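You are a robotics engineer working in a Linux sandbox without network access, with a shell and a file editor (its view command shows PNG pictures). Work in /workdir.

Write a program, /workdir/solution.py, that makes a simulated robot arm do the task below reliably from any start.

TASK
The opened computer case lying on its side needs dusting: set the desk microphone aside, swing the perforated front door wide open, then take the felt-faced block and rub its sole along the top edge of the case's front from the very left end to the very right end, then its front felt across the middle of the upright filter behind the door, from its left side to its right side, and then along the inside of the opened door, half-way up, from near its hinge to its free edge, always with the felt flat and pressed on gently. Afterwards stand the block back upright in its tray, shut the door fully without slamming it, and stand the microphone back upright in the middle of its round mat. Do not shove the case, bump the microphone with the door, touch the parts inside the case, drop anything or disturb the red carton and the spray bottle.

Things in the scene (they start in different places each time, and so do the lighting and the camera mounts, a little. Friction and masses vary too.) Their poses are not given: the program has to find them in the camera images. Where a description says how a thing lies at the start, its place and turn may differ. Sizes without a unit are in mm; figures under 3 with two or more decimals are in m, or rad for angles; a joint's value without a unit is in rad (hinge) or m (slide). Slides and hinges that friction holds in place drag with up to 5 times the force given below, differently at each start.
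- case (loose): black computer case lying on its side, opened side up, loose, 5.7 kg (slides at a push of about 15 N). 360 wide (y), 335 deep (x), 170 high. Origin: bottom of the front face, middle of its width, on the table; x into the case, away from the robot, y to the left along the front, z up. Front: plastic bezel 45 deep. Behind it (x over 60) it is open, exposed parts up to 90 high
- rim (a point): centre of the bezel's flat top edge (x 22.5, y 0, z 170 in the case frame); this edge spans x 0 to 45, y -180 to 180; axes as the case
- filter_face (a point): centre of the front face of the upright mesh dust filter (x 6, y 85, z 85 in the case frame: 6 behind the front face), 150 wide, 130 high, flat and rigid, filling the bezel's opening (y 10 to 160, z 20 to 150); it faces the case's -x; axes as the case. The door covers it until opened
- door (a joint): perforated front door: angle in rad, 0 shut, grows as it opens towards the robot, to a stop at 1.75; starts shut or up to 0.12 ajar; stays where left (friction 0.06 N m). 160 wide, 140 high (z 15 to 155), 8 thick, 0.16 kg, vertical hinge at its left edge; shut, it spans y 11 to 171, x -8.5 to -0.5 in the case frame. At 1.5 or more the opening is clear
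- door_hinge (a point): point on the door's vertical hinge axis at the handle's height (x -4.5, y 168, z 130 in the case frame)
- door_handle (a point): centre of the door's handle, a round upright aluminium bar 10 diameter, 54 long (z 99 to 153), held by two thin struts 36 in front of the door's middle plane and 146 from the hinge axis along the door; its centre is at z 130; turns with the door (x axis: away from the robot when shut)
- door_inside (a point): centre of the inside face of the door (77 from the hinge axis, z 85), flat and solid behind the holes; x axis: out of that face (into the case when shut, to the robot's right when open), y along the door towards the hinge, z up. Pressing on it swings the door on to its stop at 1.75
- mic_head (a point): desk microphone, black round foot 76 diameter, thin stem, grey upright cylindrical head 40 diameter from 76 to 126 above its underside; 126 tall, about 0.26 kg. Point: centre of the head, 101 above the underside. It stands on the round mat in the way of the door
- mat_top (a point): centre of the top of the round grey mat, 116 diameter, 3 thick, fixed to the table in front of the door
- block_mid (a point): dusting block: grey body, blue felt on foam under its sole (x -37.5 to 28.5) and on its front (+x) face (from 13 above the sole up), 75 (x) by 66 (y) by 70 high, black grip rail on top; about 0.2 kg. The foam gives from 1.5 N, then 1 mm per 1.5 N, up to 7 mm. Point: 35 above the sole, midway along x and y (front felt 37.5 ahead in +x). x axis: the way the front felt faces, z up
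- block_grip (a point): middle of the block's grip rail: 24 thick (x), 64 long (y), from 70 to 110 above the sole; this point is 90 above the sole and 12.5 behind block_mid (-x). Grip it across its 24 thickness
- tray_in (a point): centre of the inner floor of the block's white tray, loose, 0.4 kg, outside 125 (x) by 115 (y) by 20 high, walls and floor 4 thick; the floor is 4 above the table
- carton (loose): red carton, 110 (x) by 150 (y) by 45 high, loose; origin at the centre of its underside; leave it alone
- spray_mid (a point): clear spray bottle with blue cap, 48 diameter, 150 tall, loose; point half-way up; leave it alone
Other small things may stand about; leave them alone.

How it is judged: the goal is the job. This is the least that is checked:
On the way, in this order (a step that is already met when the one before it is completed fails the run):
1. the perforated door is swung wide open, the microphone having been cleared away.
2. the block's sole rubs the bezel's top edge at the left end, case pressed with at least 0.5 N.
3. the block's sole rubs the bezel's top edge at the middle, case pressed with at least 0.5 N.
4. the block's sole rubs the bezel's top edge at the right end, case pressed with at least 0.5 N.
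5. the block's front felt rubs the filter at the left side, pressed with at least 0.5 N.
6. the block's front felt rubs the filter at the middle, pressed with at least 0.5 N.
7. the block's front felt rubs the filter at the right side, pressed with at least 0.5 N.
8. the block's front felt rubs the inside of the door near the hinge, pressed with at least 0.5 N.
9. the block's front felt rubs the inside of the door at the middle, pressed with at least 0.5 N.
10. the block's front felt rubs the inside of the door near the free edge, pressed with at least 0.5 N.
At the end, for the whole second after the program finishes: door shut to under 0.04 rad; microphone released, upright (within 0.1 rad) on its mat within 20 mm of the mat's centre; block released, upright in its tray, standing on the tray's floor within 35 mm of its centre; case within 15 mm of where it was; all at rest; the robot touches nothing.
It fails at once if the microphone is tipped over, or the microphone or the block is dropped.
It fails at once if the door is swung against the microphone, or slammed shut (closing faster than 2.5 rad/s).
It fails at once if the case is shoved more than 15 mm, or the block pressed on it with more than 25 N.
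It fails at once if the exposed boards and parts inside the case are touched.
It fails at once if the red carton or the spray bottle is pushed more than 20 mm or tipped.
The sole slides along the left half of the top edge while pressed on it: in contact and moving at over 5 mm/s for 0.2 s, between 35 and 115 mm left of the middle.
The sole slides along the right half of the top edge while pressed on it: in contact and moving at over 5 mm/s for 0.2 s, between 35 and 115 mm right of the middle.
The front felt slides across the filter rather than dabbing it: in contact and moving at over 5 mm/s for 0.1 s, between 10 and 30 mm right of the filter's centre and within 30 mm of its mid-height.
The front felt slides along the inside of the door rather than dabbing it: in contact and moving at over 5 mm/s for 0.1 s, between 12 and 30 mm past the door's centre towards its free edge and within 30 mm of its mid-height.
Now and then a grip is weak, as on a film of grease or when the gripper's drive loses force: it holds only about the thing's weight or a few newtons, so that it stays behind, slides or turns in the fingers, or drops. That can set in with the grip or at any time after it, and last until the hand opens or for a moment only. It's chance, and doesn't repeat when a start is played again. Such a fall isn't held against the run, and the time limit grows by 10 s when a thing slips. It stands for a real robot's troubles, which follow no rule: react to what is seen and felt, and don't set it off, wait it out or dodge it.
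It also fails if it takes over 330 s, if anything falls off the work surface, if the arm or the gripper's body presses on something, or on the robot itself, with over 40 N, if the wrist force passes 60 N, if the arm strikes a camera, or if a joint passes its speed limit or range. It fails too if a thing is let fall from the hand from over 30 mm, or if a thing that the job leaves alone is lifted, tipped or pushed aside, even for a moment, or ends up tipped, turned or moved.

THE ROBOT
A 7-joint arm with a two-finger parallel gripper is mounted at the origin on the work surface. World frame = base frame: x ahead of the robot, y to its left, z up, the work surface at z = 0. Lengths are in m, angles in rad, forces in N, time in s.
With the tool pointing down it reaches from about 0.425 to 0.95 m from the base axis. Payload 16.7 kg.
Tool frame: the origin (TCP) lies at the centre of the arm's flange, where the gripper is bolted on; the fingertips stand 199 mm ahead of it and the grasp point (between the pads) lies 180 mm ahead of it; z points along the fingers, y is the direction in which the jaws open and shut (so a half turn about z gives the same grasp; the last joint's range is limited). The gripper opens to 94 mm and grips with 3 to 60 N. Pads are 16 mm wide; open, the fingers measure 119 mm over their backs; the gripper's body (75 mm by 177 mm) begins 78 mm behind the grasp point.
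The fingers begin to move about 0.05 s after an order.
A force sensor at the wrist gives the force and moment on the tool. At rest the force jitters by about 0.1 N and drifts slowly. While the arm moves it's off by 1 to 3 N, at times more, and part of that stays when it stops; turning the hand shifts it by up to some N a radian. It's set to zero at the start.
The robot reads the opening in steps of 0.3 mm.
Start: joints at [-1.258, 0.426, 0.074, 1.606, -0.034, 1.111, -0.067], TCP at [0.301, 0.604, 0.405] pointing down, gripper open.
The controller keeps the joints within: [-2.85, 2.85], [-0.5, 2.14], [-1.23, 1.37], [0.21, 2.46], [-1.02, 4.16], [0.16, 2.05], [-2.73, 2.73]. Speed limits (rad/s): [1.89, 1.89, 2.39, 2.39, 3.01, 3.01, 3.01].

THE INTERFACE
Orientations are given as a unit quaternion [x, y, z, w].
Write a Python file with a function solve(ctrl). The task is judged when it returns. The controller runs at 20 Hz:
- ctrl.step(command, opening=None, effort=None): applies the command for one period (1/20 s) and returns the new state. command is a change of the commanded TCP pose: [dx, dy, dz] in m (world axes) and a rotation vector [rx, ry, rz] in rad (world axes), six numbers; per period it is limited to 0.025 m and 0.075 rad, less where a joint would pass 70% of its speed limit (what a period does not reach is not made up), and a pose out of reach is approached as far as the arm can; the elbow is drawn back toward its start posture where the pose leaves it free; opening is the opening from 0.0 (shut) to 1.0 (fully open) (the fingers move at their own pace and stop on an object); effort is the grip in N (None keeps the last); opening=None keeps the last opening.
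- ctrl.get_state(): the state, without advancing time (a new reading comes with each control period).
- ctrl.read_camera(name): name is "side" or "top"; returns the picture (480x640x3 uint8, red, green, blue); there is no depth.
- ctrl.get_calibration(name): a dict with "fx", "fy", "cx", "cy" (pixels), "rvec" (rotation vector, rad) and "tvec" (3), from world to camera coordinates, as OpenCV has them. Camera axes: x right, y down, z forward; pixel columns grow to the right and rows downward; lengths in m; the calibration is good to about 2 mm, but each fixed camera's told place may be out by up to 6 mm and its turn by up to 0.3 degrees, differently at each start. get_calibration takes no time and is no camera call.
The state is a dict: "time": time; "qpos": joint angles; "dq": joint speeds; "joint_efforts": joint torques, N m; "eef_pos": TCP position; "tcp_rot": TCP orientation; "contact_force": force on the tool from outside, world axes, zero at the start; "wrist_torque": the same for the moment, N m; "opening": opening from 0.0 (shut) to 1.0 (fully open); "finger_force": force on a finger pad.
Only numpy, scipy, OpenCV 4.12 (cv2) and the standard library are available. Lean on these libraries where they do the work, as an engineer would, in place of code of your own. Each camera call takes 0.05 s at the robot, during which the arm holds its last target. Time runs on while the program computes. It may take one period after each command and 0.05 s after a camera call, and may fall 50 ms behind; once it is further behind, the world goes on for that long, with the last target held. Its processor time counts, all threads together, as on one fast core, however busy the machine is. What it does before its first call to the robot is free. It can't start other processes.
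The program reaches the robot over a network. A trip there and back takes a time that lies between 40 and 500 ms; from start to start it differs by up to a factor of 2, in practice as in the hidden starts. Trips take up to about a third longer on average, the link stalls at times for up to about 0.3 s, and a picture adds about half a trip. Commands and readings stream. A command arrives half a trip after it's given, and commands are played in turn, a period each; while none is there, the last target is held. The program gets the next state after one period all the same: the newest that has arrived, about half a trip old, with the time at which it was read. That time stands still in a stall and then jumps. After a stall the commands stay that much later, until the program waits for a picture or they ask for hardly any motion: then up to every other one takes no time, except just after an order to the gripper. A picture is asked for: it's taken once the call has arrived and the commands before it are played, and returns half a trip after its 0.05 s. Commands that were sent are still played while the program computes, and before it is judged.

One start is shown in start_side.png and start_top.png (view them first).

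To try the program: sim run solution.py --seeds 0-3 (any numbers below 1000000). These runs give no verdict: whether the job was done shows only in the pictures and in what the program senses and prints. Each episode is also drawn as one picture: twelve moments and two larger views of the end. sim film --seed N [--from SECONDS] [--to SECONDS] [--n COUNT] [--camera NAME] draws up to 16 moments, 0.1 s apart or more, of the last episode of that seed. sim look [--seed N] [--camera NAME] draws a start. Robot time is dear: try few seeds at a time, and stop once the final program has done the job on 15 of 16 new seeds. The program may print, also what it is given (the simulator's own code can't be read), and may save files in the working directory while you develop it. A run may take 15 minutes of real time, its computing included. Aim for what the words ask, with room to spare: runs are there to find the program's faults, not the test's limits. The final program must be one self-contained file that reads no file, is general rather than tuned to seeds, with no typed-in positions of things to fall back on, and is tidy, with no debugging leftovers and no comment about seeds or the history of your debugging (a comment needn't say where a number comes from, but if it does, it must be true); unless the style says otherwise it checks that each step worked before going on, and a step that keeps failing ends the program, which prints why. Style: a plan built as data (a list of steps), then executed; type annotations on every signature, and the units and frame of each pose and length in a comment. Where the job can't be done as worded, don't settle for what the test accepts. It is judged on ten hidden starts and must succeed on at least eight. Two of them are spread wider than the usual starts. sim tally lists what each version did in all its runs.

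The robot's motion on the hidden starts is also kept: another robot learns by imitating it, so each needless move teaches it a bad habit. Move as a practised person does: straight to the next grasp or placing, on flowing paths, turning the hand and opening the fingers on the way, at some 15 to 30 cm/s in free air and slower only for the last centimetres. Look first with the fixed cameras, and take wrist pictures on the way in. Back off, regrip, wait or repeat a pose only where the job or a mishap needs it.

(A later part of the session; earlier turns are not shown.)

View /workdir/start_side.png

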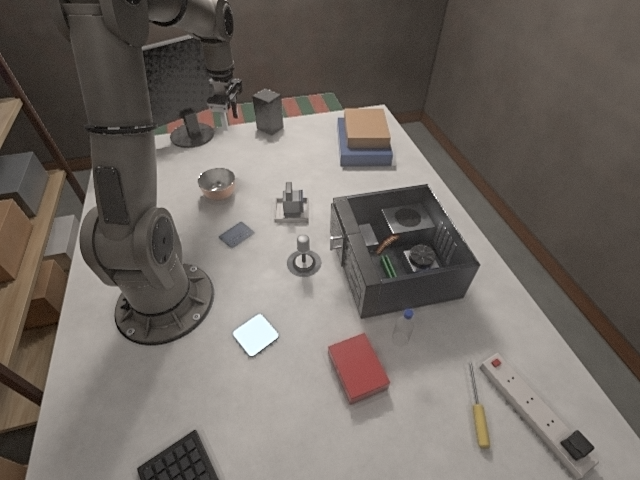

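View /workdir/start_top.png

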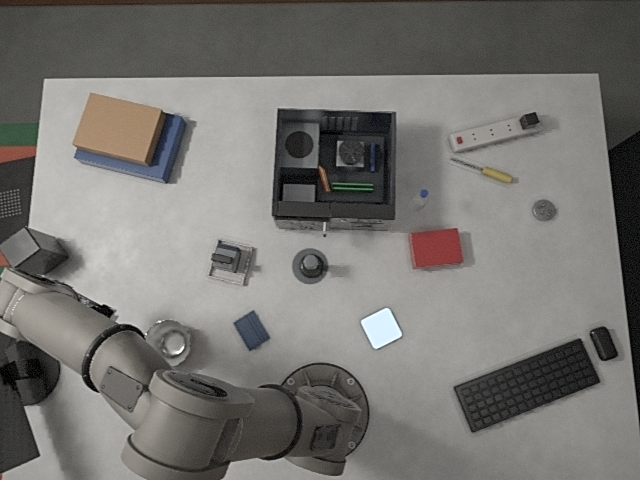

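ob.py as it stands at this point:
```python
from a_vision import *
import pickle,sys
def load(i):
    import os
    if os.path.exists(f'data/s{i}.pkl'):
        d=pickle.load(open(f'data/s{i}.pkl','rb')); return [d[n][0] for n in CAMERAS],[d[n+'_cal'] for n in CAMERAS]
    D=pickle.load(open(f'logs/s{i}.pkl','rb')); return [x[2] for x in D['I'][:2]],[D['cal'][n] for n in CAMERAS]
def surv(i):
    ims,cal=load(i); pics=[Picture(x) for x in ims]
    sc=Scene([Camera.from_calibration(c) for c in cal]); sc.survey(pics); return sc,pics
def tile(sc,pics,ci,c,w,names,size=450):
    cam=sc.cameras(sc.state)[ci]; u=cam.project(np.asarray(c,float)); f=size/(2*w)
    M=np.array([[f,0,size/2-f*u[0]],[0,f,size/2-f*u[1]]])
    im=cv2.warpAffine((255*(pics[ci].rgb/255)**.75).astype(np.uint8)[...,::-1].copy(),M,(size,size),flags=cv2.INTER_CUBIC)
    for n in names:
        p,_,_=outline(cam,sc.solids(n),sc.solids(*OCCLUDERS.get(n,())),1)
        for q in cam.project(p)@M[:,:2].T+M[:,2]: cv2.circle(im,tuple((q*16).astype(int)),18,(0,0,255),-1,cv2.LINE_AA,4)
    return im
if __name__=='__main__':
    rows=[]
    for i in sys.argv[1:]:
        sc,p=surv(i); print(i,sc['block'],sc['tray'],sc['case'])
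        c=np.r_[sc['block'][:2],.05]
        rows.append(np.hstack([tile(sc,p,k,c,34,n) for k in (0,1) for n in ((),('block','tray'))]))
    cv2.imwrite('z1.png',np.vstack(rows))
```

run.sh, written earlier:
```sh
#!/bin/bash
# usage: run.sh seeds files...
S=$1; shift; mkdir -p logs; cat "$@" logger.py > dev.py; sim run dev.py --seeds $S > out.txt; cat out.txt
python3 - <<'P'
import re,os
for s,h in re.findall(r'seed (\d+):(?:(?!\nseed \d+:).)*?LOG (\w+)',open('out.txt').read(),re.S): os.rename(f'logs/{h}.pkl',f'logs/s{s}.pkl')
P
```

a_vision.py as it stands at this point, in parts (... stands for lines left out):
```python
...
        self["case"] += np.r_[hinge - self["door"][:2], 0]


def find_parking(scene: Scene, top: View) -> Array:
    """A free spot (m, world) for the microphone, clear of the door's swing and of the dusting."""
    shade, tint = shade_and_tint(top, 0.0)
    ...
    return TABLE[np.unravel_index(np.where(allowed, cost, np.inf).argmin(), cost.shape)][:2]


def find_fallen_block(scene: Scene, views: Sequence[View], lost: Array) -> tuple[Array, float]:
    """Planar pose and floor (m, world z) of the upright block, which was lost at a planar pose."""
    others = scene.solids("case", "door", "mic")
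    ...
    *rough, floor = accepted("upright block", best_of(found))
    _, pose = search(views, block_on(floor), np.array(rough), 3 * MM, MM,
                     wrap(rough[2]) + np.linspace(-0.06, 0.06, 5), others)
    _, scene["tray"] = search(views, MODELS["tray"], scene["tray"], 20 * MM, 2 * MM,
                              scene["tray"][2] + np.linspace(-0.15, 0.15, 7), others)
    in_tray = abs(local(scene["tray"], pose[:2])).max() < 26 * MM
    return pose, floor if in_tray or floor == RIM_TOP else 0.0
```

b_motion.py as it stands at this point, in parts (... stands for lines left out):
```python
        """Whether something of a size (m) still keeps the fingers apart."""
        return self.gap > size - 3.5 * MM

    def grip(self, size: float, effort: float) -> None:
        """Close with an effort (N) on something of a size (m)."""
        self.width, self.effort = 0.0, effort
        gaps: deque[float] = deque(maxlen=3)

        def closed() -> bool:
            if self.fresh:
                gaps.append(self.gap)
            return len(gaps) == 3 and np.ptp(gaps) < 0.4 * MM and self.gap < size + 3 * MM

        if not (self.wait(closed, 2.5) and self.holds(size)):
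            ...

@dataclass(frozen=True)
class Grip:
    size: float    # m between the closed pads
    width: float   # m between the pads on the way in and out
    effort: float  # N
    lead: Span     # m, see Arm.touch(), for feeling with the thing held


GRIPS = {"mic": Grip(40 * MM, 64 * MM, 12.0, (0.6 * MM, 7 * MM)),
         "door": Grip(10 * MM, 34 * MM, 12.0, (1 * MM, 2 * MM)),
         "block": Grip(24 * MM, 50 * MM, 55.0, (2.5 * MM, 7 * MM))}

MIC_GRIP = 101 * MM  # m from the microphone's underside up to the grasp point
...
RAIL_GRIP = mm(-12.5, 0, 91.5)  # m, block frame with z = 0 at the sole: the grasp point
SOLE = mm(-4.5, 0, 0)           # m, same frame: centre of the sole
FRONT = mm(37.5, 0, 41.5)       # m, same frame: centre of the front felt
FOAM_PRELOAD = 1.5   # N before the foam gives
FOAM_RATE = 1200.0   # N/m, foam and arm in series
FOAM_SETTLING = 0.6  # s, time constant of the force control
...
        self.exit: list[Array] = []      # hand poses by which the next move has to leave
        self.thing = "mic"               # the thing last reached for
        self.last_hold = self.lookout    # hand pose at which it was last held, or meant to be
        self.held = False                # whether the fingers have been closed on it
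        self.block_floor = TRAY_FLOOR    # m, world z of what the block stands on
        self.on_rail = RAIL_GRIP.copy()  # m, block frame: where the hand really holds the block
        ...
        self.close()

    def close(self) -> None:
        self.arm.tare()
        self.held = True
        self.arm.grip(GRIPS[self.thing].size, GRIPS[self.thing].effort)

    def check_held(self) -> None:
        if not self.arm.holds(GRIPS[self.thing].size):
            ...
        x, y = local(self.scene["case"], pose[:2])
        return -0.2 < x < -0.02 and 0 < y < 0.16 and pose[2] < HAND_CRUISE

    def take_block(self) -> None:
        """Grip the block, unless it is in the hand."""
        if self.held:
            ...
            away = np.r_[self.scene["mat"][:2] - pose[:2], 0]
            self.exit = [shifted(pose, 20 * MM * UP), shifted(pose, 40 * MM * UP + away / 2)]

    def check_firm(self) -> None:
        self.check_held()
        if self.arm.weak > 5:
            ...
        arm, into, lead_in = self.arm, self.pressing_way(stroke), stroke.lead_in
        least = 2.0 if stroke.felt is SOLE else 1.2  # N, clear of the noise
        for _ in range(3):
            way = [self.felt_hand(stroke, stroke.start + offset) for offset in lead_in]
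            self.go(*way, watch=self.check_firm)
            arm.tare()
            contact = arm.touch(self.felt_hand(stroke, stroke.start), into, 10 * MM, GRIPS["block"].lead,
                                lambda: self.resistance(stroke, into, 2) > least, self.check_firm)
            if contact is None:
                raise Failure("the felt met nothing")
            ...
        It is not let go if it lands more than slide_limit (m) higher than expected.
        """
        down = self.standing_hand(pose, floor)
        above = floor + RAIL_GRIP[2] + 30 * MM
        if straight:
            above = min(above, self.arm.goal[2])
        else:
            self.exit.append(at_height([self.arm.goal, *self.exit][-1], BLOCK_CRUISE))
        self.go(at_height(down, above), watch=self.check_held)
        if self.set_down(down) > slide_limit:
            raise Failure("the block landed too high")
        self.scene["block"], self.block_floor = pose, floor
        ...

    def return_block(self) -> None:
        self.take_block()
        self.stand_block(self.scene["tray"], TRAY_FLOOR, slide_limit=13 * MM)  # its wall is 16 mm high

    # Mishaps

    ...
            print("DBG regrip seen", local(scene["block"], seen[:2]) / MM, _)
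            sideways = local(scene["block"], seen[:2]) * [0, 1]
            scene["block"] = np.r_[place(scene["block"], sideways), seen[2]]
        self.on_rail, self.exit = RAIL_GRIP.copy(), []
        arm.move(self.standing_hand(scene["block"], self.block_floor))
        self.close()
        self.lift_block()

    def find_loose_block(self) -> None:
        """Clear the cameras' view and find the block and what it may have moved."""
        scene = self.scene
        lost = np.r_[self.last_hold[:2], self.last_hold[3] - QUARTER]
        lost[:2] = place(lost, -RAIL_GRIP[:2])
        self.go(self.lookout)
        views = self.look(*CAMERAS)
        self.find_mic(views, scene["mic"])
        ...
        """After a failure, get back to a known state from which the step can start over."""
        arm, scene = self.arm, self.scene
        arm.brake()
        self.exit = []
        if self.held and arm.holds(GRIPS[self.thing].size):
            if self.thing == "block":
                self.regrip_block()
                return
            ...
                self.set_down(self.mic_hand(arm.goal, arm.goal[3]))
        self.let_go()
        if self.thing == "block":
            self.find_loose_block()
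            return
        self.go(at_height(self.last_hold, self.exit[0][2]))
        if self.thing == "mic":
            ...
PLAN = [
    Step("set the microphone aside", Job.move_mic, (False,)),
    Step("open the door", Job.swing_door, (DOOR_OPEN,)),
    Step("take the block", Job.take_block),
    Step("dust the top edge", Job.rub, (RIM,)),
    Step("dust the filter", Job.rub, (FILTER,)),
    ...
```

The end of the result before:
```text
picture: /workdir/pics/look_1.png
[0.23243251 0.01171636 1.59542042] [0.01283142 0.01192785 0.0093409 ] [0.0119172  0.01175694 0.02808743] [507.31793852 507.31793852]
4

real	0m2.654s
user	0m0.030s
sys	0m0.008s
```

```bash
cd /workdir && mkdir -p looks && for s in $(seq 1000 1149); do p=$(sim look --seed $s --camera top | sed 's/picture: //'); mv $p looks/$s.png; done; cat > lay.py <<'E'
from ob import *
import glob
cs=[Camera.from_calibration(load(i)[1][0]) for i in range(28)]
cam=replace(cs[0],eye=np.mean([c.eye for c in cs],0),turn=Rotation.from_matrix([c.turn for c in cs]).mean().as_matrix())
out=[]
for f in sorted(glob.glob('looks/*.png')):
    im=cv2.imread(f)[...,::-1]; assert im.shape==(480,640,3),im.shape
    v=[(cam,Picture(im))]
    grey=table_map(v[0],.17).mean(2); dark=-ndimage.uniform_filter(grey-np.median(grey),int(.35/CELL),mode='constant')
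    cen=[s.at(np.r_[-CASE_CENTRE,0]) for s in MODELS['case']]
    s1,m=search(v,cen,TABLE[peaks(dark,1)[0]],.048,.006,np.linspace(-.6,.6,31),spacing=8)
    s1,m=search(v,cen,m,.006,.0015,m[2]+np.linspace(-.03,.03,7),spacing=4)
    case=np.r_[place(m,-CASE_CENTRE),m[2]]; oth=[s.at(case) for s in MODELS['case']]
    s2,b=find_block(v,tray_guesses(v[0],case),oth)
    s3,t=search(v,MODELS['tray'],b,.03,.0025,b[2]+np.linspace(-.4,.4,17),oth+[s.at(b) for s in MODELS['block']])
    u=np.linspace(0,1,60)[:,None]; c=MODELS['tray'][0].at(t).corners; pts=np.concatenate([c[k]*u+c[k-1]*(1-u) for k in range(4)])
    h=place(case,HINGE); best=9
    for a in np.linspace(0,1.75,90):
        q=local(np.r_[h,case[2]-a],pts); best=min(best,np.hypot(np.maximum(abs(q[:,0])-.004,0),np.maximum(-.157-q[:,1],0)+np.maximum(q[:,1],0)).min())
    H=place(np.r_[h,case[2]-1.75],mm(-36,-146)); hb=np.linalg.norm(np.maximum(abs(local(b,H))-mm(37.5,33),0))-.005
    out.append((best,f,(local(case,t[:2])*1e3).round(),round(wrap(b[2]),2),round(hb*1e3),np.round([s1,s2,s3],2)))
for o in sorted(out,key=lambda o:o[0])[:22]: print('%.0f'%(o[0]*1e3),*o[1:])
print('low',[(o[1],o[5]) for o in out if o[5].min()<.3]); print('yaws',sorted(o[3] for o in out)[:4],sorted(o[3] for o in out)[-4:])
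print('right', sorted([tuple(o[2]) for o in out if o[2][1]<0],key=lambda p:-p[1])[:6])
E
python3 lay.py
```

```text
0 looks/1012.png [-201.  232.] 0.09 17 [0.7  0.69 0.53]
0 looks/1033.png [-159.  256.] -0.07 -5 [0.69 0.65 0.58]
0 looks/1080.png [-167.  257.] 0.15 -5 [0.53 0.64 0.53]
0 looks/1081.png [-206.  207.] 0.33 10 [0.54 0.51 0.54]
0 looks/1114.png [-151.  255.] 0.09 -5 [0.66 0.59 0.63]
0 looks/1126.png [-149.  235.] -0.3 -5 [0.64 0.59 0.59]
1 looks/1071.png [-118.  253.] -0.03 -4 [0.66 0.69 0.54]
7 looks/1041.png [-97. 258.] -0.04 -5 [0.56 0.5  0.53]
11 looks/1042.png [-72. 277.] 0.26 32 [0.78 0.68 0.62]
15 looks/1054.png [-171.  275.] 0.49 22 [0.69 0.62 0.57]
17 looks/1028.png [-187.  289.] -0.42 26 [0.7  0.55 0.5 ]
24 looks/1121.png [-191.  285.] -0.22 19 [0.74 0.65 0.54]
29 looks/1138.png [-63. 290.] 0.19 57 [0.62 0.67 0.62]
30 looks/1074.png [-176.  290.] 0.0 28 [0.72 0.76 0.59]
39 looks/1025.png [-224.  304.] -0.45 71 [0.68 0.63 0.55]
47 looks/1065.png [-159.  305.] 0.25 36 [0.64 0.57 0.62]
51 looks/1000.png [-156.  321.] -0.51 48 [0.63 0.63 0.53]
52 looks/1045.png [-36. 290.] -0.25 66 [0.66 0.63 0.58]
69 looks/1127.png [-165.  327.] 0.13 59 [0.69 0.68 0.56]
71 looks/1123.png [-48. 327.] -0.55 105 [0.63 0.64 0.49]
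73 looks/1089.png [-135.  330.] 0.0 70 [0.7  0.65 0.7 ]
75 looks/1073.png [-72. 328.] 0.03 84 [0.7  0.72 0.7 ]
low []
yaws [np.float64(-2.79), np.float64(-0.67), np.float64(-0.65), np.float64(-0.55)] [np.float64(0.51), np.float64(0.58), np.float64(0.64), np.float64(0.64)]
right [(np.float64(-158.0), np.float64(-121.0)), (np.float64(-166.0), np.float64(-174.0)), (np.float64(-138.0), np.float64(-179.0)), (np.float64(-96.0), np.float64(-182.0)), (np.float64(-165.0), np.float64(-231.0)), (np.float64(-96.0), np.float64(-231.0))]
```

```bash
cd /workdir && cat >> lay.py <<'E'
print([(o[1],o[2],o[3]) for o in out if o[3]<-1 or -240<o[2][1]<0])
import pickle; pickle.dump(out,open('lay.pkl','wb'))
sel=[o[1] for o in sorted(out,key=lambda o:o[0])[:8]]+[o[1] for o in out if o[3]<-1]+[o[1] for o in sorted([o for o in out if o[2][1]<0],key=lambda o:-o[2][1])[:7]]
T=[]
for f in sel:
    im=cv2.resize(cv2.imread(f)[130:355,150:450],None,fx=1.5,fy=1.5,interpolation=cv2.INTER_CUBIC); cv2.putText(im,f[6:10],(4,16),0,.6,(0,0,255),2); T.append(im)
cv2.imwrite('m.png',np.vstack([np.hstack(T[i:i+4]) for i in range(0,16,4)]))
E
python3 lay.py | tail -1
```

View /workdir/m.png

```text
[('looks/1013.png', array([-158., -121.]), np.float64(0.12)), ('looks/1016.png', array([-30., 463.]), np.float64(-2.79)), ('looks/1021.png', array([-138., -179.]), np.float64(0.09)), ('looks/1024.png', array([-165., -231.]), np.float64(-0.29)), ('looks/1032.png', array([-166., -174.]), np.float64(0.12)), ('looks/1095.png', array([-127., -238.]), np.float64(-0.17)), ('looks/1104.png', array([ -96., -182.]), np.float64(0.2)), ('looks/1135.png', array([ -96., -231.]), np.float64(0.26))]
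```

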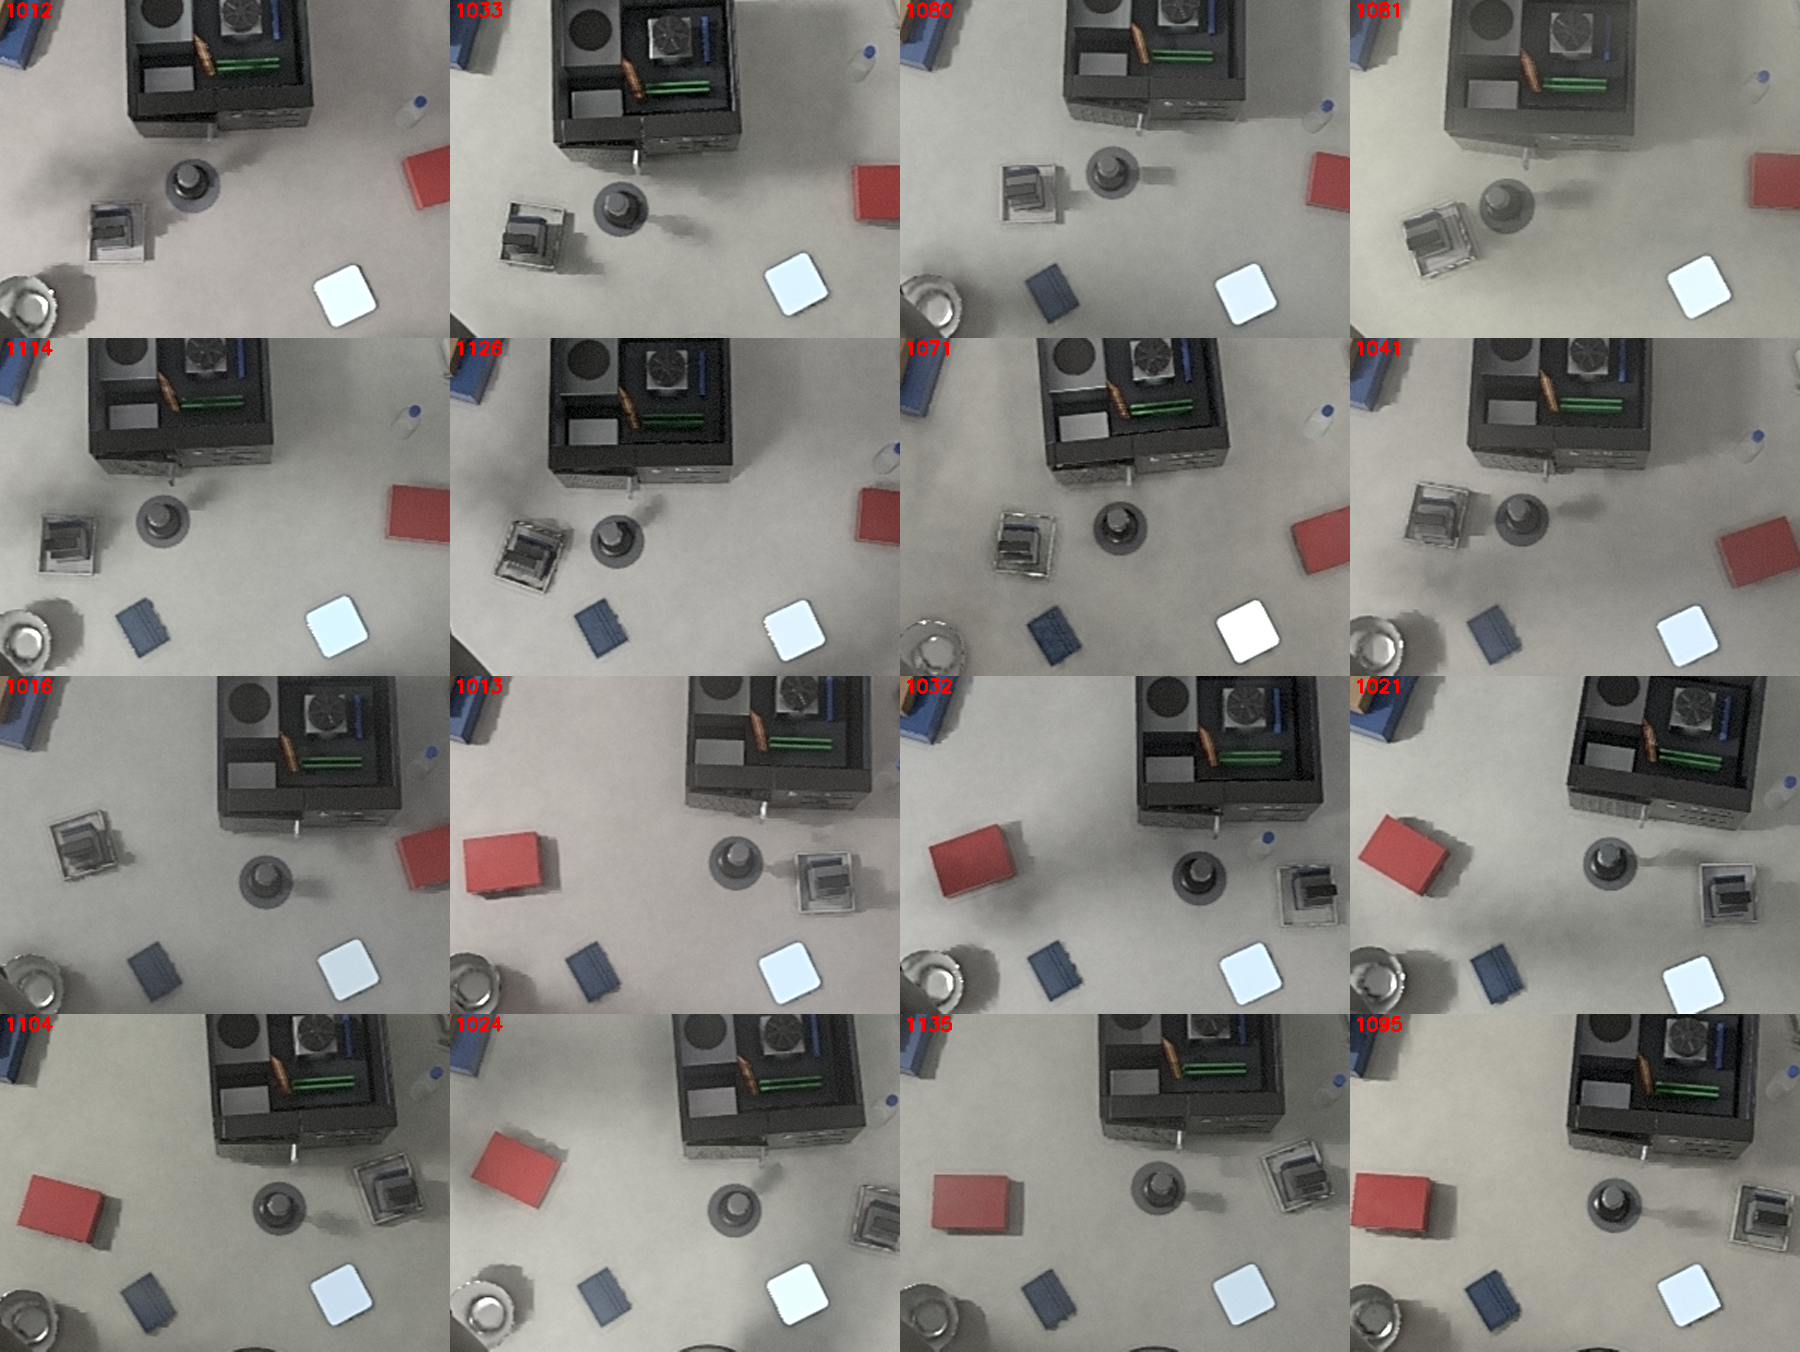

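```bash
cd /workdir && for s in $(seq 1150 1249); do p=$(sim look --seed $s --camera top | sed 's/picture: //'); mv $p looks/$s.png; done; cat > lay2.py <<'E'
from ob import *
import glob,pickle
cs=[Camera.from_calibration(load(i)[1][0]) for i in range(28)]
cam=replace(cs[0],eye=np.mean([c.eye for c in cs],0),turn=Rotation.from_matrix([c.turn for c in cs]).mean().as_matrix())
out={}
def sweep(case,pts):
    h=place(case,HINGE); best=9; first=None
    for a in np.linspace(0,1.75,90):
        q=local(np.r_[h,case[2]-a],pts); d=np.hypot(np.maximum(abs(q[:,0])-.004,0),np.maximum(-.157-q[:,1],0)+np.maximum(q[:,1],0)).min(); best=min(best,d)
        if d<.001 and first is None: first=round(a,2)
    return round(best*1e3),first
for f in sorted(glob.glob('looks/*.png')):
    im=cv2.imread(f)[...,::-1]
    v=[(cam,Picture(im))]
    grey=table_map(v[0],.17).mean(2); dark=-ndimage.uniform_filter(grey-np.median(grey),int(.35/CELL),mode='constant')
    cen=[s.at(np.r_[-CASE_CENTRE,0]) for s in MODELS['case']]
    s1,m=search(v,cen,TABLE[peaks(dark,1)[0]],.048,.006,np.linspace(-.6,.6,31),spacing=8)
    s1,m=search(v,cen,m,.006,.0015,m[2]+np.linspace(-.03,.03,7),spacing=4)
    case=np.r_[place(m,-CASE_CENTRE),m[2]]; oth=[s.at(case) for s in MODELS['case']]
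    s2,b=find_block(v,tray_guesses(v[0],case),oth)
    s3,t=search(v,MODELS['tray'],b,.03,.0025,b[2]+np.linspace(-.4,.4,17),oth+[s.at(b) for s in MODELS['block']])
    _,mat=search(v,MODELS['mat'],place(case,mm(-140,85)),.12,.003,spacing=3)
    u=np.linspace(0,1,60)[:,None]; c=MODELS['tray'][0].at(t).corners; pts=np.concatenate([c[k]*u+c[k-1]*(1-u) for k in range(4)])
    M=table_map(v[0],.045); red=ndimage.binary_opening(M[...,0]>1.7*M[...,1],iterations=3)
    M=cv2.GaussianBlur(table_map(v[0],.145),(0,0),1.5); ic=local(case,TABLE)
    blue=(np.log(M[...,2]/M[...,0]))*(TABLE[...,1]<0.1)*(TABLE[...,0]>.33)*((ic[...,0]<0)|(abs(ic[...,1])>.19))*(np.linalg.norm(TABLE[...,:2]-b[:2],axis=2)>.06)
    bot=TABLE[np.unravel_index(blue.argmax(),blue.shape)][:2]
    H=place(np.r_[place(case,HINGE),case[2]-1.75],mm(-36,-146)); hb=np.linalg.norm(np.maximum(abs(local(b,H))-mm(37.5,33),0))-.005
    out[int(f[6:10])]=dict(case=case,block=b,tray=t,mat=mat,bottle=bot,red=TABLE[red][:,:2],ts=sweep(case,pts),cs=sweep(case,TABLE[red][:,:2]),hb=round(hb*1e3))
pickle.dump((cam,out),open('lay2.pkl','wb'))
L=lambda o,k:(local(o['case'],o[k][:2])*1e3).round()
print('tray',[(s,o['ts'],o['hb'],L(o,'tray').tolist(),L(o,'block').tolist()) for s,o in sorted(out.items(),key=lambda x:x[1]['ts'][0])[:18]])
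print('carton',[(s,o['cs']) for s,o in sorted(out.items(),key=lambda x:x[1]['cs'][0])[:12]])
print('carton-mat',sorted((round(1e3*np.linalg.norm(o['red']-o['mat'][:2],axis=1).min()),s) for s,o in out.items())[:10])
print('bottle',[(s,L(o,'bottle').tolist()) for s,o in sorted(out.items(),key=lambda x:np.linalg.norm(x[1]['bottle']-x[1]['mat'][:2]))[:12]])
print('bottle-block',sorted((round(1e3*np.linalg.norm(o['bottle']-o['block'][:2])),s) for s,o in out.items())[:10])
print('tray near case',sorted((L(o,'block').tolist(),s) for s,o in out.items() if abs(L(o,'block')[1])<290)[-10:])
print('flip',[s for s,o in out.items() if abs(wrap(o['block'][2]))>1])
print('mat',np.percentile([L(o,'mat') for o in out.values()],[0,5,95,100],axis=0))
E
python3 lay2.py
```

```text
Traceback (most recent call last):
  File "/workdir/lay2.py", line 29, in <module>
    out[int(f[6:10])]=dict(case=case,block=b,tray=t,mat=mat,bottle=bot,red=TABLE[red][:,:2],ts=sweep(case,pts),cs=sweep(case,TABLE[red][:,:2]),hb=round(hb*1e3))
                                                                                                                  ~~~~~^^^^^^^^^^^^^^^^^^^^^^^
  File "/workdir/lay2.py", line 9, in sweep
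    q=local(np.r_[h,case[2]-a],pts); d=np.hypot(np.maximum(abs(q[:,0])-.004,0),np.maximum(-.157-q[:,1],0)+np.maximum(q[:,1],0)).min(); best=min(best,d)
                                       ~~~~~~~~~~~~~~~~~~~~~~~~~~~~~~~~~~~~~~~~~~~~~~~~~~~~~~~~~~~~~~~~~~~~~~~~~~~~~~~~~~~~~~~~~~~~^^
ValueError: zero-size array to reduction operation minimum which has no identity
```

```bash
cd /workdir && sed -i 's/red=ndimage.binary_opening(M\[...,0\]>1.7\*M\[...,1\],iterations=3)/q=cv2.GaussianBlur(np.log(M[...,0]\/M[...,1]),(0,0),.7); q-=np.median(q); red=ndimage.binary_opening(q>.55*cv2.blur(q,(15,15)).max(),iterations=3)/' lay2.py && python3 lay2.py
```

```text
tray [(1012, (0, np.float64(1.55)), 17, [-201.0, 232.0], [-201.0, 235.0]), (1033, (0, np.float64(1.73)), -5, [-159.0, 256.0], [-161.0, 261.0]), (1080, (0, np.float64(1.75)), -5, [-167.0, 257.0], [-159.0, 259.0]), (1081, (0, np.float64(1.51)), 10, [-206.0, 207.0], [-197.0, 227.0]), (1114, (0, np.float64(1.75)), -5, [-151.0, 255.0], [-151.0, 245.0]), (1126, (0, np.float64(1.46)), -5, [-149.0, 235.0], [-151.0, 242.0]), (1151, (0, np.float64(1.67)), 1, [-111.0, 257.0], [-111.0, 262.0]), (1172, (0, np.float64(1.73)), 16, [-207.0, 259.0], [-199.0, 258.0]), (1184, (0, np.float64(1.73)), 9, [-177.0, 258.0], [-189.0, 262.0]), (1186, (0, np.float64(1.44)), 16, [-197.0, 220.0], [-202.0, 220.0]), (1071, (1, np.float64(1.75)), -4, [-118.0, 253.0], [-124.0, 261.0]), (1237, (4, None), 12, [-129.0, 268.0], [-142.0, 280.0]), (1041, (7, None), -5, [-97.0, 258.0], [-114.0, 252.0]), (1042, (11, None), 32, [-72.0, 277.0], [-75.0, 272.0]), (1054, (15, None), 22, [-171.0, 275.0], [-170.0, 283.0]), (1028, (17, None), 26, [-187.0, 289.0], [-185.0, 296.0]), (1246, (19, None), 13, [-141.0, 276.0], [-136.0, 281.0]), (1220, (21, None), 63, [-230.0, 266.0], [-254.0, 258.0])]
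carton [(1170, (8, None)), (1169, (12, None)), (1164, (17, None)), (1161, (19, None)), (1215, (22, None)), (1008, (23, None)), (1227, (29, None)), (1015, (32, None)), (1137, (32, None)), (1225, (33, None)), (1131, (34, None)), (1049, (37, None))]
carton-mat [(134, 1161), (138, 1232), (140, 1170), (148, 1008), (151, 1169), (151, 1215), (156, 1164), (158, 1131), (159, 1198), (160, 1137)]
bottle [(1032, [-61.0, -75.0]), (1208, [-66.0, -191.0]), (1023, [-9.0, -247.0]), (1232, [39.0, -243.0]), (1105, [40.0, -233.0]), (1204, [18.0, -252.0]), (1218, [16.0, -242.0]), (1038, [18.0, -237.0]), (1082, [47.0, -249.0]), (1247, [71.0, -243.0]), (1205, [61.0, -248.0]), (1243, [77.0, -234.0])]
bottle-block [(116, 1105), (123, 1208), (132, 1128), (133, 1059), (135, 1032), (135, 1061), (137, 1178), (145, 1046), (149, 1241), (150, 1077)]
tray near case [([-102.0, -278.0], 1076), ([-102.0, -241.0], 1158), ([-100.0, -284.0], 1064), ([-94.0, 282.0], 1234), ([-81.0, -271.0], 1241), ([-76.0, -267.0], 1130), ([-75.0, 272.0], 1042), ([-68.0, -278.0], 1105), ([-60.0, 287.0], 1152), ([-56.0, -286.0], 1048)]
flip [1016, 1220]
mat [[-128.   47.]
 [-125.   52.]
 [-108.   83.]
 [-101.   88.]]
```

```bash
cd /workdir && cat grab.py; cat ed.py; cat run.sh; grep -n "DBG\|P.append\|P=\[\]" a_vision.py b_motion.py; cat tf.py
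```

```text
import numpy as np, pickle, os
def solve(ctrl):
    d={'state':ctrl.get_state()}
    for n in ('top','side'):
        d[n]=[ctrl.read_camera(n)]
        d[n+'_cal']=ctrl.get_calibration(n)
    import hashlib
    h=hashlib.md5(repr(d['top_cal']).encode()).hexdigest()[:6]
    print('saved',h,ctrl.get_state()['time'])
    pickle.dump(d,open(f'data/{h}.pkl','wb'))
class F:
    def __init__(s,p): s.p=p; s.s=open(p).read()
    def rep(s,a,b):
        assert a in s.s,a
        s.s=s.s.replace(a,b); open(s.p,'w').write(s.s)
    def between(s,a,b,new):
        i=s.s.index(a); j=s.s.index(b,i) if b else len(s.s); s.s=s.s[:i]+new+s.s[j:]; open(s.p,'w').write(s.s)
#!/bin/bash
# usage: run.sh seeds files...
S=$1; shift; mkdir -p logs; cat "$@" logger.py > dev.py; sim run dev.py --seeds $S > out.txt; cat out.txt
python3 - <<'P'
import re,os
for s,h in re.findall(r'seed (\d+):(?:(?!\nseed \d+:).)*?LOG (\w+)',open('out.txt').read(),re.S): os.path.exists(f'logs/{h}.pkl') and os.rename(f'logs/{h}.pkl',f'logs/s{s}.pkl')
P
a_vision.py:521:    print("DBG fallen", turn, [(round(float(q), 2), p.round(3).tolist()) for q, p in sorted(found, key=lambda m: -m[0])[:4]])
b_motion.py:334:        print("DBG mic slide %.1f" % (slide / MM))
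b_motion.py:340:            print("DBG mic seen", ((scene["mic"][:2] - target) / MM).round(1))
b_motion.py:372:        print("DBG hinge", ((hinge - scene["door"][:2]) / MM).round(1))
b_motion.py:379:        print("DBG stop drag %.1f contact" % drag, contact and round(contact / MM, 1))
b_motion.py:475:        P=[];D=[];d0=dm=depth
b_motion.py:483:            P.append(pressure);dm=max(dm,depth);D.append(self.resistance(stroke,along))
b_motion.py:495:        print("DBG rub rail %.1f %.1f depth %.1f -> %.1f (max %.1f) force %.1f..%.1f drag %.1f max %.1f"%(*self.on_rail[1:]/MM,d0/MM,depth/MM,dm/MM,min(P),max(P),np.median(D),max(D)))
b_motion.py:538:            print("DBG regrip seen", local(scene["block"], seen[:2]) / MM, _)
b_motion.py:556:        print("DBG look door %.2f" % scene.door_angle, scene["block"].round(3), self.block_floor)
b_motion.py:578:            print("DBG look mic", scene["mic"].round(3))
b_motion.py:581:            print("DBG look door %.2f" % scene.door_angle)
from a_vision import *
import pickle,time
for s,t0,lost in ((1,36.5,(.445,.221,.09)),(1,51.1,(.431,.244,1.48)),(2,29,(.628,.08,-.08)),(2,52.9,(.552,.117,-.08)),(2,70,(.46,.15,1.3))):
    D=pickle.load(open(f'logs/s{s}.pkl','rb'))
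    sc=Scene([Camera.from_calibration(D['cal'][n]) for n in CAMERAS]); sc.survey([Picture(i[2]) for i in D['I'][:2]])
    sc.door_angle=1.75; sc['mic']=np.r_[find_parking(sc,sc.views([Picture(D['I'][0][2])])[0]),0]
    k=min((i for i,x in enumerate(D['I']) if x[1]=='top'),key=lambda i:abs(D['I'][i][0]-t0))
    for d in (0,.09):
        t=time.time(); print(find_fallen_block(sc,sc.views([Picture(i[2]) for i in D['I'][k:k+2]]),np.array(lost)+[0,-d,d*10]),round(time.time()-t,1))
```

```bash
cd /workdir && cp a_vision.py a_old.py && cp b_motion.py b_old.py && python3 - <<'E'
from ed import F
a=F('a_vision.py')
a.between('def find_parking','def find_fallen_block','''def covered(solid: Prism) -> Array:
    """Which cells of the table map lie under a solid."""
    normals, offsets = solid.faces
    return (TABLE @ normals[:-2].T < offsets[:-2]).all(2)


def find_parking(scene: Scene, top: View) -> Array:
    """A free spot (m, world) for the microphone, clear of the door's swing and of the dusting,
    with nothing tall on the straight way there."""
    shade, tint = shade_and_tint(top, 0.0)
    from_mat = np.linalg.norm(TABLE[..., :2] - scene["mat"][:2], axis=2)
    busy = ((np.hypot(*np.gradient(shade)) > 0.11) | (tint > 0.2)) & (from_mat > 0.08)
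    busy = ndimage.binary_fill_holes(busy | covered(scene.solids("tray")[0]))
    tall = shade_and_tint(top, 0.14)[1] > 0.2  # of the clear bottle, only the cap shows well
    tall |= np.any([covered(solid) for solid in scene.solids("block")], 0)
    room, headroom = (ndimage.distance_transform_edt(~cells) * CELL for cells in (busy, tall))

    x, y, _ = np.moveaxis(local(scene["case"], TABLE), 2, 0)
    allowed = (x < -0.08) & ((y < -0.055) | (y > 0.3)) & (TABLE_RADIUS > 0.39) & (from_mat < 0.4)
    spots = TABLE[allowed][:, :2]
    ways = (np.linspace(spots, scene["mat"][:2], 12) - TABLE[0, 0, :2]) / CELL
    leeway = ndimage.map_coordinates(headroom, ways.T, order=1).min(1)
    level = local(scene["case"], scene["mat"][:2])[0]
    cost = (abs(from_mat - 0.165) + abs(x - level) / 2  # well aside, level with the mat
            + 10 * (0.07 - room).clip(0) + 2 * (0.425 - TABLE_RADIUS).clip(0))
    return spots[np.argmin(cost[allowed] + 20 * (0.075 - leeway).clip(0))]


''')
a.rep('''    _, scene["tray"] = search(views, MODELS["tray"], scene["tray"], 20 * MM, 2 * MM,
                              scene["tray"][2] + np.linspace(-0.15, 0.15, 7), others)
''','''    others += [solid.at(pose) for solid in block_on(floor)]
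    for reach, step, turn in ((48 * MM, 3 * MM, 0.6), (3 * MM, MM, 0.06)):
        _, scene["tray"] = search(views, MODELS["tray"], scene["tray"], reach, step,
                                  scene["tray"][2] + np.linspace(-turn, turn, 17), others, spacing=3)
''')
b=F('b_motion.py')
b.rep('''    def grip(self, size: float, effort: float) -> None:
        """Close with an effort (N) on something of a size (m)."""
        self.width, self.effort = 0.0, effort
''','''    def grip(self, size: float, slack: float, effort: float) -> None:
        """Close with an effort (N) on something of a size (m), which may read slack (m) more."""
        self.width, self.effort = 0.0, effort
''')
b.rep("self.gap < size + 3 * MM","self.gap < size + slack")
b.rep('''    size: float    # m between the closed pads
''','''    size: float    # m between the closed pads
    slack: float   # m more than that at most, or the thing sits askew between them
''')
b.rep('Grip(40 * MM, 64','Grip(40 * MM, 3 * MM, 64')
b.rep('Grip(10 * MM, 34','Grip(10 * MM, 3 * MM, 34')
b.rep('Grip(24 * MM, 50','Grip(24 * MM, 1 * MM, 50')
b.rep('''        self.arm.tare()
        self.held = True
        self.arm.grip(GRIPS[self.thing].size, GRIPS[self.thing].effort)
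''','''        grip = GRIPS[self.thing]
        self.arm.tare()
        self.arm.grip(grip.size, grip.slack, grip.effort)
        self.held = True
''')
b.rep("# whether the fingers have been closed on it","# whether it has been gripped")
b.rep('''FOAM_PRELOAD =''','''FOOTPRINT = mm(37.5, 33)        # m, same frame: half the block's length and width
LOW_LIFT = 20 * MM   # m that takes the sole over the tray's wall and keeps the body under the handle
FOAM_PRELOAD =''')
b.between('    def take_block','    def check_firm','''    def dodge(self, pose: Array) -> Array:
        """Level shift (m, world) that takes a block at a planar pose clear of the open door's handle."""
        door, half = self.scene["door"], FOOTPRINT + 20 * MM
        handle, inward = local(pose, place(door, HANDLE))[:2], heading(door[2] - pose[2])[:2]
        depth = ((half - handle * np.sign(inward)) / (abs(inward) + 1e-9)).min()
        return -heading(door[2]) * depth * (abs(handle) < half).all()

    def rail_hand(self) -> Array:
        """Choose where to hold the standing block, and return the hand pose for that."""
        pose = self.scene["block"]
        aside = np.clip(self.dodge(pose) @ heading(pose[2] + QUARTER), -12 * MM, 12 * MM)
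        # On the bare table it is held higher, so that the gripper's body clears the case.
        self.on_rail = RAIL_GRIP + [0, aside, max(0, 1.5 * (TRAY_FLOOR - self.block_floor))]
        return self.standing_hand(pose, self.block_floor)

    def check_tray(self) -> None:
        """Look for the tray and the block again if they stood within the door's swing."""
        cells = local(self.scene["door"], TABLE[covered(self.scene.solids("tray")[0])])
        if ((cells[:, 0] > -10 * MM) & (np.linalg.norm(cells, axis=1) < 165 * MM)).any():
            self.find_loose_block(self.scene["block"])

    def take_block(self) -> None:
        """Grip the block, unless it is in the hand."""
        if self.held:
            return
        if self.scene.door_angle != DOOR_OPEN:  # a falling block has knocked it
            self.swing_door(DOOR_OPEN)
        self.take("block", self.rail_hand())
        self.lift_block()

    def lift_block(self) -> None:
        """Plan the way up for the block just gripped, clear of the door and the filter's frame."""
        pose, self.rubbed = self.arm.goal, False
        low = shifted(pose, LOW_LIFT * UP)
        if self.in_bay(pose):
            away = np.r_[self.scene["mat"][:2] - pose[:2], 0]
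            self.exit = [low, shifted(low, LOW_LIFT * UP + away / 2)]
        else:
            clear = shifted(low, self.dodge(self.scene["block"]))
            self.exit = [low, clear, at_height(clear, BLOCK_CRUISE)]

''')
b.rep('''        above = floor + RAIL_GRIP[2] + 30 * MM
        if straight:
            above = min(above, self.arm.goal[2])
        else:
            self.exit.append(at_height([self.arm.goal, *self.exit][-1], BLOCK_CRUISE))
        self.go(at_height(down, above), watch=self.check_held)
''','''        way = [at_height(down, floor + RAIL_GRIP[2] + 30 * MM)]
        if self.dodge(pose).any():
            low = shifted(down, LOW_LIFT * UP)
            way = [shifted(low, self.dodge(pose)), low]
        if straight:
            way = [at_height(down, min(way[-1][2], self.arm.goal[2]))]
        else:
            self.exit.append(at_height([self.arm.goal, *self.exit][-1], BLOCK_CRUISE))
        self.go(*way, watch=self.check_held)
''')
b.rep('''        self.stand_block(self.scene["tray"], TRAY_FLOOR, slide_limit=13 * MM)  # its wall is 16 mm high
''','''        dodge = self.dodge(self.scene["tray"])[:2]  # off centre if the door's handle is in the way
        spot = self.scene["tray"] + np.r_[dodge / max(1, np.linalg.norm(dodge) / (12 * MM)), 0]
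        self.stand_block(spot, TRAY_FLOOR, slide_limit=13 * MM)  # the tray's wall is 16 mm high
''')
b.rep('''        self.on_rail, self.exit = RAIL_GRIP.copy(), []
        arm.move(self.standing_hand(scene["block"], self.block_floor))
''','''        self.exit = []
        arm.move(self.rail_hand())
''')
b.rep('''    def find_loose_block(self) -> None:
        """Clear the cameras' view and find the block and what it may have moved."""
        scene = self.scene
        lost = np.r_[self.last_hold[:2], self.last_hold[3] - QUARTER]
        lost[:2] = place(lost, -RAIL_GRIP[:2])
''','''    def find_loose_block(self, lost: Array) -> None:
        """Clear the cameras' view; find the block, last at a planar pose, and what may have moved."""
        scene = self.scene
''')
b.rep('''            self.find_loose_block()
''','''            rail = np.r_[self.last_hold[:2], self.last_hold[3] - QUARTER]
            self.find_loose_block(np.r_[place(rail, -self.on_rail[:2]), rail[2]])
''')
b.rep('''    Step("take the block"''','''    Step("see whether the door has pushed the tray", Job.check_tray),
    Step("take the block"''')
b.rep('''            contact = arm.touch(self.felt_hand(stroke, stroke.start), into, 10 * MM, GRIPS["block"].lead,
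''','''            contact = arm.touch(start, into, 10 * MM, GRIPS["block"].lead,
''')
b.rep('''            way = [self.felt_hand(stroke, stroke.start + offset) for offset in lead_in]
''','''            start = self.felt_hand(stroke, stroke.start)
            way = [self.felt_hand(stroke, stroke.start + offset) for offset in lead_in]
''')
E
cat > tp2.py <<'E'
from ob import *
import time
cam,out=pickle.load(open('lay2.pkl','rb')); R=[]
for s,o in out.items():
    sc=Scene([cam]); 
    for k in ('case','mat','tray','block'): sc[k]=o[k]
    im=cv2.imread(f'looks/{s}.png'); t=time.time(); p=find_parking(sc,(cam,Picture(im[...,::-1]))); t=time.time()-t
    w=np.linspace(o['mat'][:2],p,30)
    db=np.linalg.norm(w-o['bottle'],axis=1).min()-.024-.038; dk=np.linalg.norm(np.maximum(abs(local(o['block'],w))-mm(37.5,33),0),axis=1).min()-.038
    dc=np.linalg.norm(o['red']-p,axis=1).min()-.038; dt=np.linalg.norm(np.maximum(abs(local(o['tray'],p))-mm(62.5,57.5),0))-.038
    R.append((s,(local(o['case'],p)*1e3).round(),round(np.hypot(*p),3),(np.array([db,dk,dc,dt])*1e3).round(),np.linalg.norm(p-o['mat'][:2]),p))
print(t)
for r in sorted(R,key=lambda r:r[3].min())[:8]: print(*r[:4])
print()
R.sort(key=lambda r:-r[4])
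for r in R[:16]: print(*r[:4])
print('rmin',min(r[2] for r in R), sum(r[1][1]>0 for r in R))
T=[]
for r in R[:16]:
    im=cv2.imread(f'looks/{r[0]}.png'); cv2.circle(im,tuple(cam.project(np.r_[r[5],0]).round().astype(int)),12,(0,255,0),1)
    im=cv2.resize(im[130:355,150:450],None,fx=1.5,fy=1.5,interpolation=cv2.INTER_CUBIC); cv2.putText(im,str(r[0]),(4,16),0,.6,(0,0,255),2); T.append(im)
cv2.imwrite('m.png',np.vstack([np.hstack(T[i:i+4]) for i in range(0,16,4)]))
E
python3 tp2.py
sim run grab.py --seeds 1016,1220 | tee g.txt; python3 - <<'E'
import re,os
for s,h in re.findall(r'seed (\d+):(?:(?!\nseed \d+:).)*?saved (\w+)',open('g.txt').read(),re.S): os.rename(f'data/{h}.pkl',f'data/s{s}.pkl')
E
python3 ob.py 1016 1220
```

View /workdir/m.png

```text
0.11446475982666016
1176 [-93. -88.] 0.538 [179.  71. 455.  31.]
1104 [-127.  -58.] 0.483 [255.  56. 446.  32.]
1208 [-115. -107.] 0.54 [ 36.  66. 435.  42.]
1135 [-114.  -97.] 0.526 [210.  59. 438.  37.]
1195 [-82. -83.] 0.567 [190.  59. 455.  37.]
1185 [-125. -110.] 0.468 [207.  62. 448.  38.]
1070 [-118. -111.] 0.477 [218.  66. 374.  43.]
1158 [-113. -112.] 0.499 [208.  55. 386.  43.]

1247 [-112.  301.] 0.46 [284. 214. 386. 182.]
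1032 [-122.  302.] 0.458 [ 79. 154.  99. 380.]
1232 [-121.  300.] 0.449 [270. 259. 347. 224.]
1213 [-125.  303.] 0.433 [319. 222. 410. 175.]
1013 [-119.  300.] 0.506 [304. 108. 136. 320.]
1021 [-105.  303.] 0.538 [320. 171.  79. 377.]
1073 [-119. -137.] 0.441 [254. 198. 138. 370.]
1173 [-101. -115.] 0.43 [340. 179. 209. 321.]
1007 [ -92. -112.] 0.424 [332. 192. 304. 166.]
1049 [-106. -115.] 0.427 [366. 404. 299. 378.]
1115 [-114.  -85.] 0.457 [228. 229. 391. 214.]
1062 [-126.  -84.] 0.493 [207. 218. 476. 200.]
1124 [-101.  -96.] 0.424 [247. 200. 370. 183.]
1116 [-106.  -89.] 0.466 [255. 299. 398. 276.]
1131 [-117.  -89.] 0.459 [277. 314. 286. 286.]
1218 [-115.  -97.] 0.514 [133. 192. 443. 164.]
rmin 0.418 6
seed 1016: ran (1.59 s)
  peaks (forces smoothed over 0.04 s; joint_speed as a share of its limit): {'wrist_N': 0.04, 'joint_speed': 0.0}
  printed:
    saved 5a8bb2 0.2667
seed 1220: ran (1.59 s)
  peaks (forces smoothed over 0.04 s; joint_speed as a share of its limit): {'wrist_N': 0.04, 'joint_speed': 0.0}
  printed:
    saved 5df24d 0.2583
2 run
1016 [0.49836802 0.36857594 0.2830472 ] [0.49794936 0.37103647 0.32810857] [ 0.54991218 -0.09601551  0.01386117]
1220 [0.38119412 0.36304092 0.14378311] [0.38614509 0.36071107 0.09656142] [ 0.60398038  0.07286653 -0.08914009]
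```

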